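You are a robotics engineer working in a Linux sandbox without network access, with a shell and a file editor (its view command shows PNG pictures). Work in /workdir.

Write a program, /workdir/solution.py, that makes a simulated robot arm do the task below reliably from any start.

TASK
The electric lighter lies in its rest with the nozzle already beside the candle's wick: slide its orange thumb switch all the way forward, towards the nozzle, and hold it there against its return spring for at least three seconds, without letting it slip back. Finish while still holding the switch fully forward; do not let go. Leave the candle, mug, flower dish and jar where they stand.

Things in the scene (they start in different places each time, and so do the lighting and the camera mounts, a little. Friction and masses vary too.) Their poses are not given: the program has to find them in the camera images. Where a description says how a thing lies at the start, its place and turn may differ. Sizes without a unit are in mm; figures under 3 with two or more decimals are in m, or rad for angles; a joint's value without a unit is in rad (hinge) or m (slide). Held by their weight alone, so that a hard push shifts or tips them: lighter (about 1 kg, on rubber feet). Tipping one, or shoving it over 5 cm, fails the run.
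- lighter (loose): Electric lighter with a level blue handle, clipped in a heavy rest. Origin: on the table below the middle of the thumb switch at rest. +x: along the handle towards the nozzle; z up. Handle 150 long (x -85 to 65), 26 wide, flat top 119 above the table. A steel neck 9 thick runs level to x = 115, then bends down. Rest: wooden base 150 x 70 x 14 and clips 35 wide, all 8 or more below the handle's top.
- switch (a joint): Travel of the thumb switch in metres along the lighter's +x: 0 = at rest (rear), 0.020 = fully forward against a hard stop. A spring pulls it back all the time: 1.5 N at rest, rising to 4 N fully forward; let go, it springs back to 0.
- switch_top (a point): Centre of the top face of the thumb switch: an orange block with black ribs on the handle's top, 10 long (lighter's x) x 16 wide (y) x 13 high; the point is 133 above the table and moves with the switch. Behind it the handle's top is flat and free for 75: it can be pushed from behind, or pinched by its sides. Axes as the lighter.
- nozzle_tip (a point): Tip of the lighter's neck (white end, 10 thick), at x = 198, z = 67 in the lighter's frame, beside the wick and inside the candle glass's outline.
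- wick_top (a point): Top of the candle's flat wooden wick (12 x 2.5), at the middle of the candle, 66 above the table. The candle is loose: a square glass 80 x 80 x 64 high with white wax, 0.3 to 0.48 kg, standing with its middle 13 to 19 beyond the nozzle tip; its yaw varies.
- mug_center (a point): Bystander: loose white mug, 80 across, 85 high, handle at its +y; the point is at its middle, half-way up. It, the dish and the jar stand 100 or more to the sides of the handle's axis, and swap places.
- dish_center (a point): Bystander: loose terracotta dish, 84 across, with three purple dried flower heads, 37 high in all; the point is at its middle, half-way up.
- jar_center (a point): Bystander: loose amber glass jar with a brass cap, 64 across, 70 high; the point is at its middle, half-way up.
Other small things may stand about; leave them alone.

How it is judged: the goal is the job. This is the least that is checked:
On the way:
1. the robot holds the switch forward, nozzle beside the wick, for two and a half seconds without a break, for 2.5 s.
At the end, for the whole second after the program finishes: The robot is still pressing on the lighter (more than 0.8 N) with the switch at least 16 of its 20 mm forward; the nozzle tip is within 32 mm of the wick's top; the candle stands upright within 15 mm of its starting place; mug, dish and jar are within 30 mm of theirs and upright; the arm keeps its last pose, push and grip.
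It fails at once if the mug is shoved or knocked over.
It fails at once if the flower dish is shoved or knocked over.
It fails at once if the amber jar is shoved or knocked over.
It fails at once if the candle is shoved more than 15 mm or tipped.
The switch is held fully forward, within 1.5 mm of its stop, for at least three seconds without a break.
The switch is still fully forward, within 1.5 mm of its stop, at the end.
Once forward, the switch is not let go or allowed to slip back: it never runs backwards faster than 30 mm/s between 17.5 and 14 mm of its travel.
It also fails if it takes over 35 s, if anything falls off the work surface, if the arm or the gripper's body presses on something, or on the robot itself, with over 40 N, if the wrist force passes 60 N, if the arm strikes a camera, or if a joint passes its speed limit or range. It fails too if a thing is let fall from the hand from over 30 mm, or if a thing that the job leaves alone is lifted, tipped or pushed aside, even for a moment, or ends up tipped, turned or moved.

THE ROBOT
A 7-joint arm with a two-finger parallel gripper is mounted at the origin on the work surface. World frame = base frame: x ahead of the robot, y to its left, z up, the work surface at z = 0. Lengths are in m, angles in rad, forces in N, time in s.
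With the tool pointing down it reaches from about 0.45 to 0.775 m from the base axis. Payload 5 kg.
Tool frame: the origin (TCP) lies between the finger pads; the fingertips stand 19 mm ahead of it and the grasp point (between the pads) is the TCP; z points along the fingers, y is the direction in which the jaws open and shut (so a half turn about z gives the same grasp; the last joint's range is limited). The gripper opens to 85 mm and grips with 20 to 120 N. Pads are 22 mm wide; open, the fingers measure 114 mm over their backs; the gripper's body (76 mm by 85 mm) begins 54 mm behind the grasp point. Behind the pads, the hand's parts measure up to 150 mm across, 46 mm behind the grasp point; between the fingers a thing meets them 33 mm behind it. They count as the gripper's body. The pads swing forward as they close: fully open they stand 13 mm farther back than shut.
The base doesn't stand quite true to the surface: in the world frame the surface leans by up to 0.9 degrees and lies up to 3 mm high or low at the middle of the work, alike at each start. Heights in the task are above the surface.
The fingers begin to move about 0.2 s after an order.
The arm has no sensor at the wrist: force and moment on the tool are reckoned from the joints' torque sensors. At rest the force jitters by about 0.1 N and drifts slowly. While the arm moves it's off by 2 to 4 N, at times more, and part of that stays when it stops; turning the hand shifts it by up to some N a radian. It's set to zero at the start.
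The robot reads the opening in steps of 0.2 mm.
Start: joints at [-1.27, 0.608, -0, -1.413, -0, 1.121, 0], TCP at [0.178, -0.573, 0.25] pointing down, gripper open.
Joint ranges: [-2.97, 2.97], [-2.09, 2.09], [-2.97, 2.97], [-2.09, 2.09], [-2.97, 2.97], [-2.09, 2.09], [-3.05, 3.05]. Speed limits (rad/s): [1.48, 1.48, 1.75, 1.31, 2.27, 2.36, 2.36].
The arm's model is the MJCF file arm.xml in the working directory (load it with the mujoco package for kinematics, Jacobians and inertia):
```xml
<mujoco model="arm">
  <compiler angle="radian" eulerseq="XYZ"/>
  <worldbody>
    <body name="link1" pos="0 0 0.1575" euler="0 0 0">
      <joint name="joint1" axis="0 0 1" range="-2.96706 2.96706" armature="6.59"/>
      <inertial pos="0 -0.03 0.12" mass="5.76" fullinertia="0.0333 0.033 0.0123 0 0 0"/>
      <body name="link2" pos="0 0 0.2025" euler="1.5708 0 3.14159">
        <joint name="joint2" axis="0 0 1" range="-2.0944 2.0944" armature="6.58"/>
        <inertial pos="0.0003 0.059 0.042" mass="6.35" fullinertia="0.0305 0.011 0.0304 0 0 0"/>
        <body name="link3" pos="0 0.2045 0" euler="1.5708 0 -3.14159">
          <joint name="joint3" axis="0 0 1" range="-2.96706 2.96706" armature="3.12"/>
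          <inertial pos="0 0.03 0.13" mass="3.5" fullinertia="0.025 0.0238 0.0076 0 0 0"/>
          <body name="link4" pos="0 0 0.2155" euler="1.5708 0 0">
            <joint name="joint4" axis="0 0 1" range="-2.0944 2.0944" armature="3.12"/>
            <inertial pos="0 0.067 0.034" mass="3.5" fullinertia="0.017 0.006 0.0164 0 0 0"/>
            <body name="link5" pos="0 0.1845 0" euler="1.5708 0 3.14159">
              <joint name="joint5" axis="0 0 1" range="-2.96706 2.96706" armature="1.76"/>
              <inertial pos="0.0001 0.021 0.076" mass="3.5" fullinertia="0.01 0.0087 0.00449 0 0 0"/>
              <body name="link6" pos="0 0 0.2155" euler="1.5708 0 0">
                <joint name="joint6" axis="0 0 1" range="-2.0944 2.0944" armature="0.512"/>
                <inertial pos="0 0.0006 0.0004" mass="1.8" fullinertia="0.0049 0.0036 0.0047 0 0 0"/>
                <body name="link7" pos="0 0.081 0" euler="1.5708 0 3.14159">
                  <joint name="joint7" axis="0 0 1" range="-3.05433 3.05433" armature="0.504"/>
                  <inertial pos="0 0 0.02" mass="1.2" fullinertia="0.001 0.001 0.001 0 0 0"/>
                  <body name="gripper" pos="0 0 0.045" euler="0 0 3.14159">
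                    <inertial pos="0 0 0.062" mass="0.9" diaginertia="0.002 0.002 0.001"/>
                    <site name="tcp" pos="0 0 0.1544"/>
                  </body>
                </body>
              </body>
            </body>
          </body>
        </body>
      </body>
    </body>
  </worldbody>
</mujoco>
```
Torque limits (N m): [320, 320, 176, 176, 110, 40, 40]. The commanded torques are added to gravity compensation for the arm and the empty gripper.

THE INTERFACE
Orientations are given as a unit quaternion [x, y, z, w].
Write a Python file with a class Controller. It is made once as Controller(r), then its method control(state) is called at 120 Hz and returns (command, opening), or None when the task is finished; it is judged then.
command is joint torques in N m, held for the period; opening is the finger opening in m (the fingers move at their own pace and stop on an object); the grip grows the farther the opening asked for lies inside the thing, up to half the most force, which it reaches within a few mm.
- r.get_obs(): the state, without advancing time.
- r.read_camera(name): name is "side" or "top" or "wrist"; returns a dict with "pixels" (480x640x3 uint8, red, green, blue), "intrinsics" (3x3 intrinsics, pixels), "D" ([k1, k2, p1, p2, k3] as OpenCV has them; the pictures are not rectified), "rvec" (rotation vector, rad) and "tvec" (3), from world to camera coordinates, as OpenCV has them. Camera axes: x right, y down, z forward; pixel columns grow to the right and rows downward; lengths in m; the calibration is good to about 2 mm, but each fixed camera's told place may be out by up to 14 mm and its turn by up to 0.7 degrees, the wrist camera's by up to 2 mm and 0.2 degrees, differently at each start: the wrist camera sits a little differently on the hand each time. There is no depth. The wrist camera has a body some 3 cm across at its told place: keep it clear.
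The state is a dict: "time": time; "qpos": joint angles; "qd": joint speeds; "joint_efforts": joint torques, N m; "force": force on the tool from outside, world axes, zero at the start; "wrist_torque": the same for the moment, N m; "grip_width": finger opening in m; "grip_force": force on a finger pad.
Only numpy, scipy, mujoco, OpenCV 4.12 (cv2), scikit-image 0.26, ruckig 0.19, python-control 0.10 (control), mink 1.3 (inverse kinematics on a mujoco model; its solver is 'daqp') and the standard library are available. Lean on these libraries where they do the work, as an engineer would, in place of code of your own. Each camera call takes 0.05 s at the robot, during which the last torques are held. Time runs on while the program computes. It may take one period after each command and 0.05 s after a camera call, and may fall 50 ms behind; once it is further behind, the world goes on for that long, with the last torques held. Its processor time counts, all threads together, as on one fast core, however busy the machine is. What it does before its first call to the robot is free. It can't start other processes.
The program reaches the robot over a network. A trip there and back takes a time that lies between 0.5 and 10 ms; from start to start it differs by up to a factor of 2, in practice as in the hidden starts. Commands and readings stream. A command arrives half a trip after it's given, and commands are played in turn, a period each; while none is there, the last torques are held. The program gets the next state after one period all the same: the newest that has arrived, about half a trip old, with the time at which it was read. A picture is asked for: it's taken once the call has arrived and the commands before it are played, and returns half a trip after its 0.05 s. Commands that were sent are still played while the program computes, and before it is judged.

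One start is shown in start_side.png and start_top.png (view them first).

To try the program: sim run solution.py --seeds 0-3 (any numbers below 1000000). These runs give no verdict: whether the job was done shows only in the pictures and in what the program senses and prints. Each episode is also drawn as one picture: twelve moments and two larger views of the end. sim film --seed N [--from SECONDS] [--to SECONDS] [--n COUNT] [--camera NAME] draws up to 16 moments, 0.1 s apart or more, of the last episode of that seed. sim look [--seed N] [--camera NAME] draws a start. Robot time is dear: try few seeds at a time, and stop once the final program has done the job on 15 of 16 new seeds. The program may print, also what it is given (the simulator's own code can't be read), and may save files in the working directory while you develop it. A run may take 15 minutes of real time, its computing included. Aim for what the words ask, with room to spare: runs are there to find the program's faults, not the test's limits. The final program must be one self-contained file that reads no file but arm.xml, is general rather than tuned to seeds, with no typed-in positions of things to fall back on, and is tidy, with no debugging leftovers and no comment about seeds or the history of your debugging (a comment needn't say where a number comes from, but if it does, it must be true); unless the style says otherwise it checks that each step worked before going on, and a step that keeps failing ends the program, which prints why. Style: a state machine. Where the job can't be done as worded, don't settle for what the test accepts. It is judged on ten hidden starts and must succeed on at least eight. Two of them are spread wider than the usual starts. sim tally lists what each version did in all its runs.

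View /workdir/start_side.png

View /workdir/start_top.png

```bash
cd /workdir; ls -la; cat arm.xml | head -5; sim --help; sim run --help; sim look --help; nproc
```

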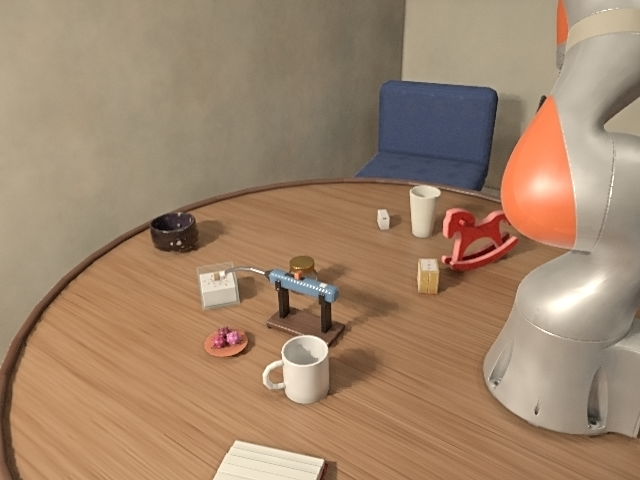

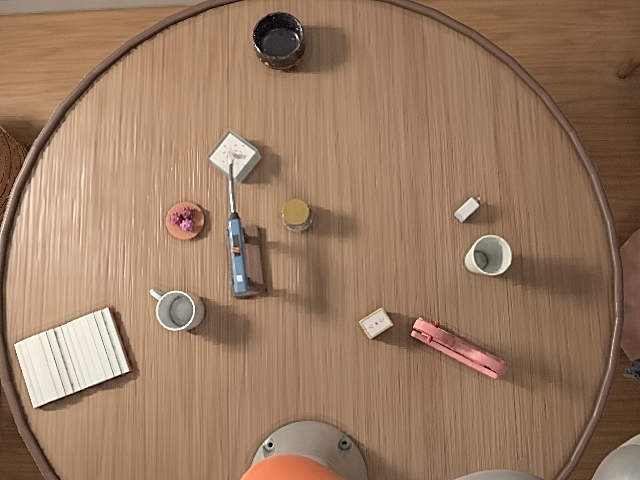

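```text
total 820
drwxr-xr-x  3 agent agent   4096 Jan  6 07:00 .
drwxr-xr-x 23 root  root    4096 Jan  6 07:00 ..
-rw-r--r--  1 agent agent   2247 Jan  1  1970 arm.xml
drwxr-xr-x  2 agent agent   4096 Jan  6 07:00 pics
-rw-r--r--  1 agent agent 383699 Jan  1  1970 start_side.png
-rw-r--r--  1 agent agent 435977 Jan  1  1970 start_top.png
<mujoco model="arm">
  <compiler angle="radian" eulerseq="XYZ"/>
  <worldbody>
    <body name="link1" pos="0 0 0.1575" euler="0 0 0">
      <joint name="joint1" axis="0 0 1" range="-2.96706 2.96706" armature="6.59"/>
usage: sim [-h] {run,look,film,tally} ...

positional arguments:
  {run,look,film,tally}

options:
  -h, --help            show this help message and exit
usage: sim run [-h] [--seeds SEEDS] [--film] program

positional arguments:
  program

options:
  -h, --help     show this help message and exit
  --seeds SEEDS
  --film
usage: sim look [-h] [--seed SEED] [--camera CAMERA]

options:
  -h, --help       show this help message and exit
  --seed SEED
  --camera CAMERA
4
```

```bash
cd /workdir; for s in 1 2 3 4 5 6; do sim look --seed $s --camera top; done; sim look --seed 1 --camera wrist; sim look --seed 1; ls pics; sim tally; python -c "import matplotlib; print('mpl')"
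```

```text
picture: /workdir/pics/look_1.png
picture: /workdir/pics/look_2.png
picture: /workdir/pics/look_3.png
picture: /workdir/pics/look_4.png
picture: /workdir/pics/look_5.png
picture: /workdir/pics/look_6.png
picture: /workdir/pics/look_7.png
picture: /workdir/pics/look_8.png
look_1.png
look_2.png
look_3.png
look_4.png
look_5.png
look_6.png
look_7.png
look_8.png
no runs yet
mpl
```

```bash
cd /workdir; python -c "
import cv2,numpy as np
I=[cv2.imread(f'pics/look_{i}.png') for i in range(1,9)]
print([i.shape for i in I])
cv2.imwrite('m.png',np.vstack([np.hstack(I[0:3]),np.hstack(I[3:6])]))"
```

View /workdir/m.png

View /workdir/pics/look_7.png

View /workdir/pics/look_8.png

```text
[(480, 640, 3), (480, 640, 3), (480, 640, 3), (480, 640, 3), (480, 640, 3), (480, 640, 3), (480, 640, 3), (480, 640, 3)]
```

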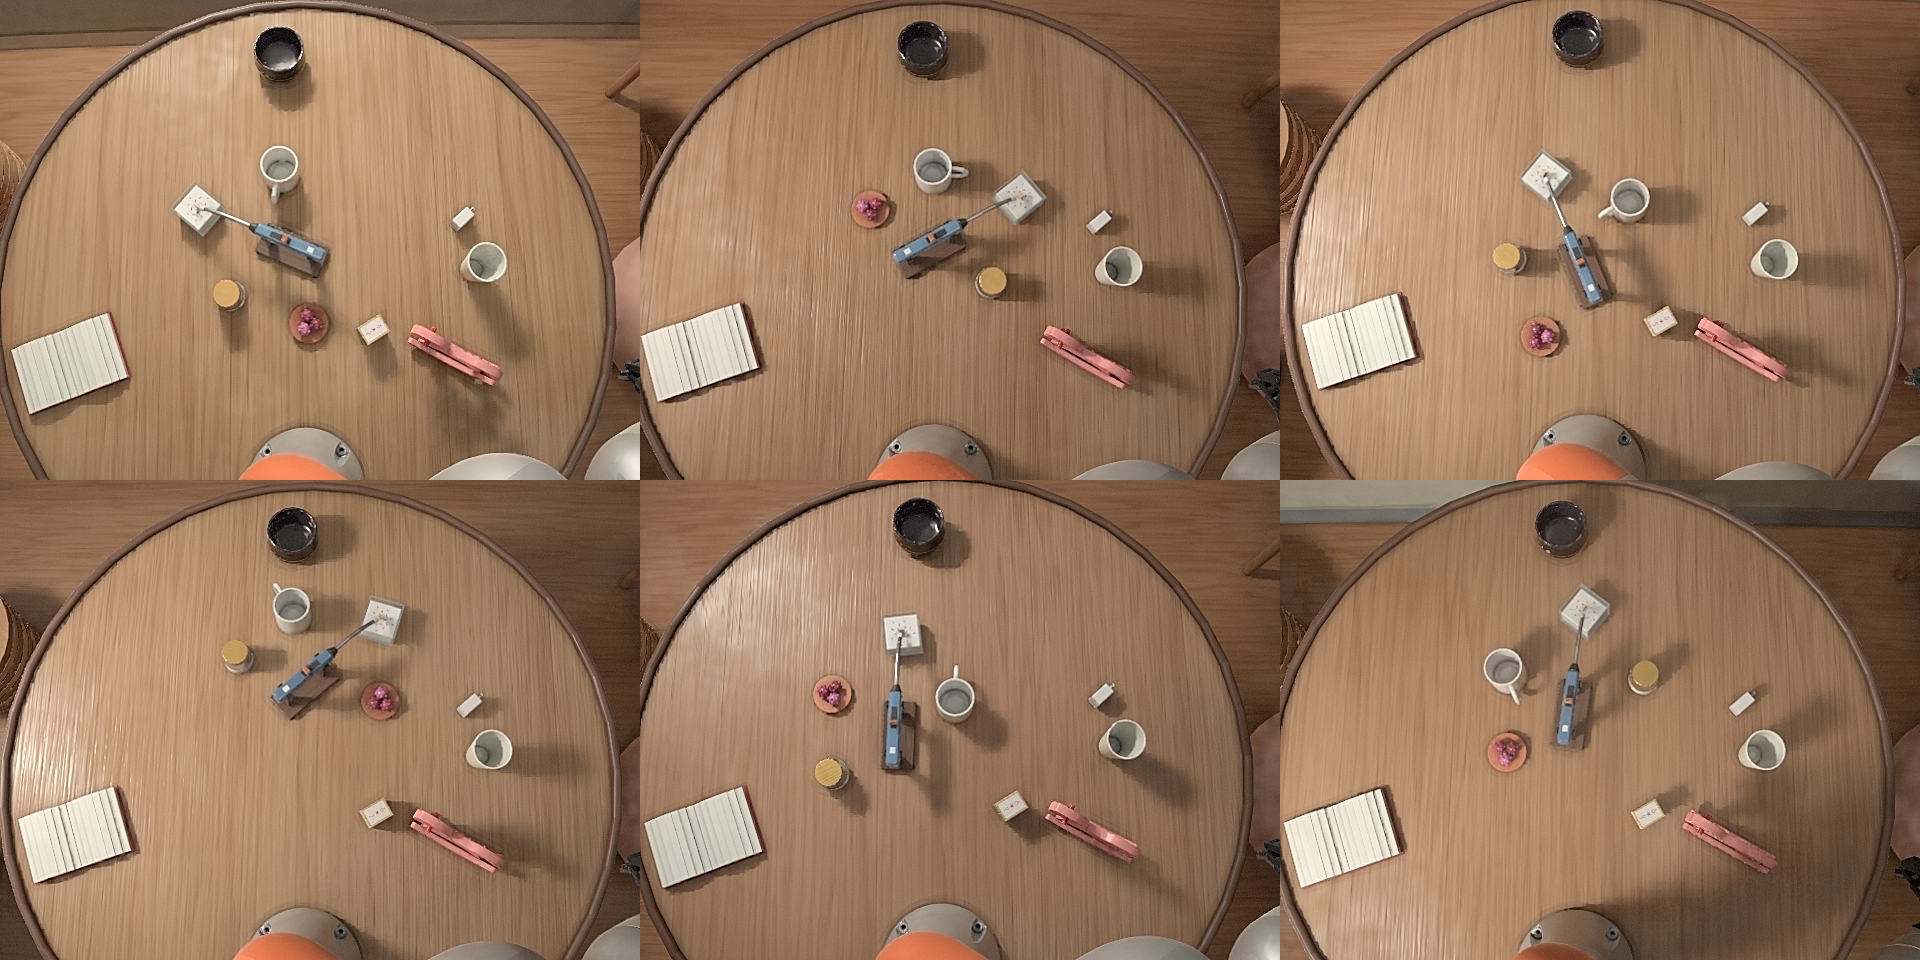

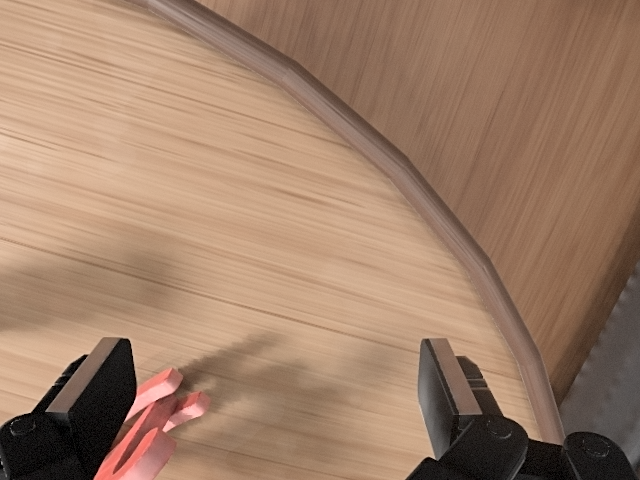

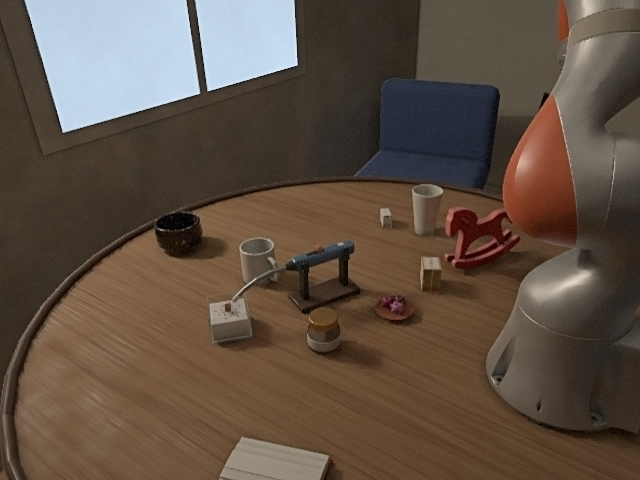

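```bash
cd /workdir; mkdir -p dev; cat > dev/p0.py <<'E'
import numpy as np, cv2, mujoco, pickle
np.set_printoptions(precision=4,suppress=True)
class Controller:
    def __init__(s,r):
        s.r=r; m=mujoco.MjModel.from_xml_path('arm.xml'); d=mujoco.MjData(m)
        o=r.get_obs(); print(o); d.qpos[:]=o['qpos']; mujoco.mj_forward(m,d)
        Rt=d.site_xmat[0].reshape(3,3); pt=d.site_xpos[0]; print(Rt,pt)
        C={}
        for n in ('top','side','wrist'):
            c=r.read_camera(n); C[n]=c; R=cv2.Rodrigues(np.array(c['rvec']))[0]; p=-R.T@c['tvec']
            print(n,c['intrinsics'],c['D'],p,R.T,sep='\n')
        print(Rt.T@(p-pt),Rt.T@R.T)
        pickle.dump(C,open('dev/c0.pk','wb'))
    def control(s,st):
        print(st); return None
E
sim run dev/p0.py --seeds 1; python -c "
import cv2,numpy as np
I=[cv2.imread(f'pics/look_{i}.png') for i in range(1,7)]
c=[(285,245),(295,245),(300,260),(305,200),(255,240),(290,225)]
J=[cv2.resize(i[y-60:y+60,x-60:x+60],None,fx=4,fy=4,interpolation=cv2.INTER_CUBIC) for i,(x,y) in zip(I,c)]
cv2.imwrite('m.png',np.vstack([np.hstack(J[0:3]),np.hstack(J[3:6])]))"
```

View /workdir/m.png

```text
seed 1: ran (1.47 s)
  peaks (forces smoothed over 0.04 s; joint_speed as a share of its limit): {'wrist_N': 0.4, 'joint_speed': 0.01}
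  printed:
    {'time': 0.0, 'qpos': array([-1.27  ,  0.6083,  0.    , -1.4136,  0.    ,  1.1206, -0.    ]), 'qd': array([-0.001 , -0.0001,  0.0013,  0.001 ,  0.0007,  0.0009,  0.0005]), 'joint_efforts': array([ -0.7887, -58.0058,  -0.8216,  23.9917,  -0.6522,   0.0033,
             0.0277]), 'force': array([0., 0., 0.]), 'wrist_torque': array([ 0.0048, -0.0111,  0.0033]), 'grip_force': 0.0, 'grip_width': 0.08547}
    [[ 0.2963 -0.9551 -0.0003]
     [-0.9551 -0.2963  0.0009]
     [-0.001  -0.     -1.    ]] [ 0.1777 -0.5728  0.2498]
    top
    [[573.2793   0.     321.9591]
     [  0.     573.2793 230.9115]
     [  0.       0.       1.    ]]
    [-0.0606  0.      0.      0.      0.    ]
    [ 0.2747 -0.0449  1.2389]
    [[-0.0194 -0.9797  0.1997]
     [-0.9996  0.0227  0.0144]
     [-0.0186 -0.1993 -0.9798]]
    side
    [[535.1672   0.     330.5981]
     [  0.     535.1672 242.0866]
     [  0.       0.       1.    ]]
    [0.0361 0.     0.     0.     0.    ]
    [-0.1032  0.7994  0.6896]
    [[-0.817  -0.2641  0.5126]
     [-0.5758  0.4205 -0.7011]
     [-0.0304 -0.868  -0.4956]]
    wrist
    [[503.901    0.     317.3892]
     [  0.     503.901  237.6755]
     [  0.       0.       1.    ]]
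    [-0.0907  0.      0.      0.      0.    ]
    [ 0.1919 -0.6551  0.3724]
    [[-0.9548 -0.2814 -0.0955]
     [-0.2971  0.9037  0.3082]
     [-0.0004  0.3226 -0.9465]]
    [ 0.0827  0.0108 -0.1226] [[ 0.0009 -0.9468 -0.3217]
     [ 1.      0.0009 -0.0001]
     [ 0.0004 -0.3217  0.9468]]
    {'time': 0.1667, 'qpos': array([-1.27  ,  0.6084,  0.    , -1.4136,  0.    ,  1.1206, -0.    ]), 'qd': array([-0.    ,  0.0009,  0.0002, -0.0001,  0.0005, -0.0006,  0.0003]), 'joint_efforts': array([ -0.7327, -58.0517,  -0.8478,  23.9572,  -0.6883,  -0.0089,
             0.0191]), 'force': array([-0.0258,  0.0651, -0.014 ]), 'wrist_torque': array([ 0.0071,  0.0134, -0.0018]), 'grip_force': 0.0, 'grip_width': 0.08547}
1 run
```

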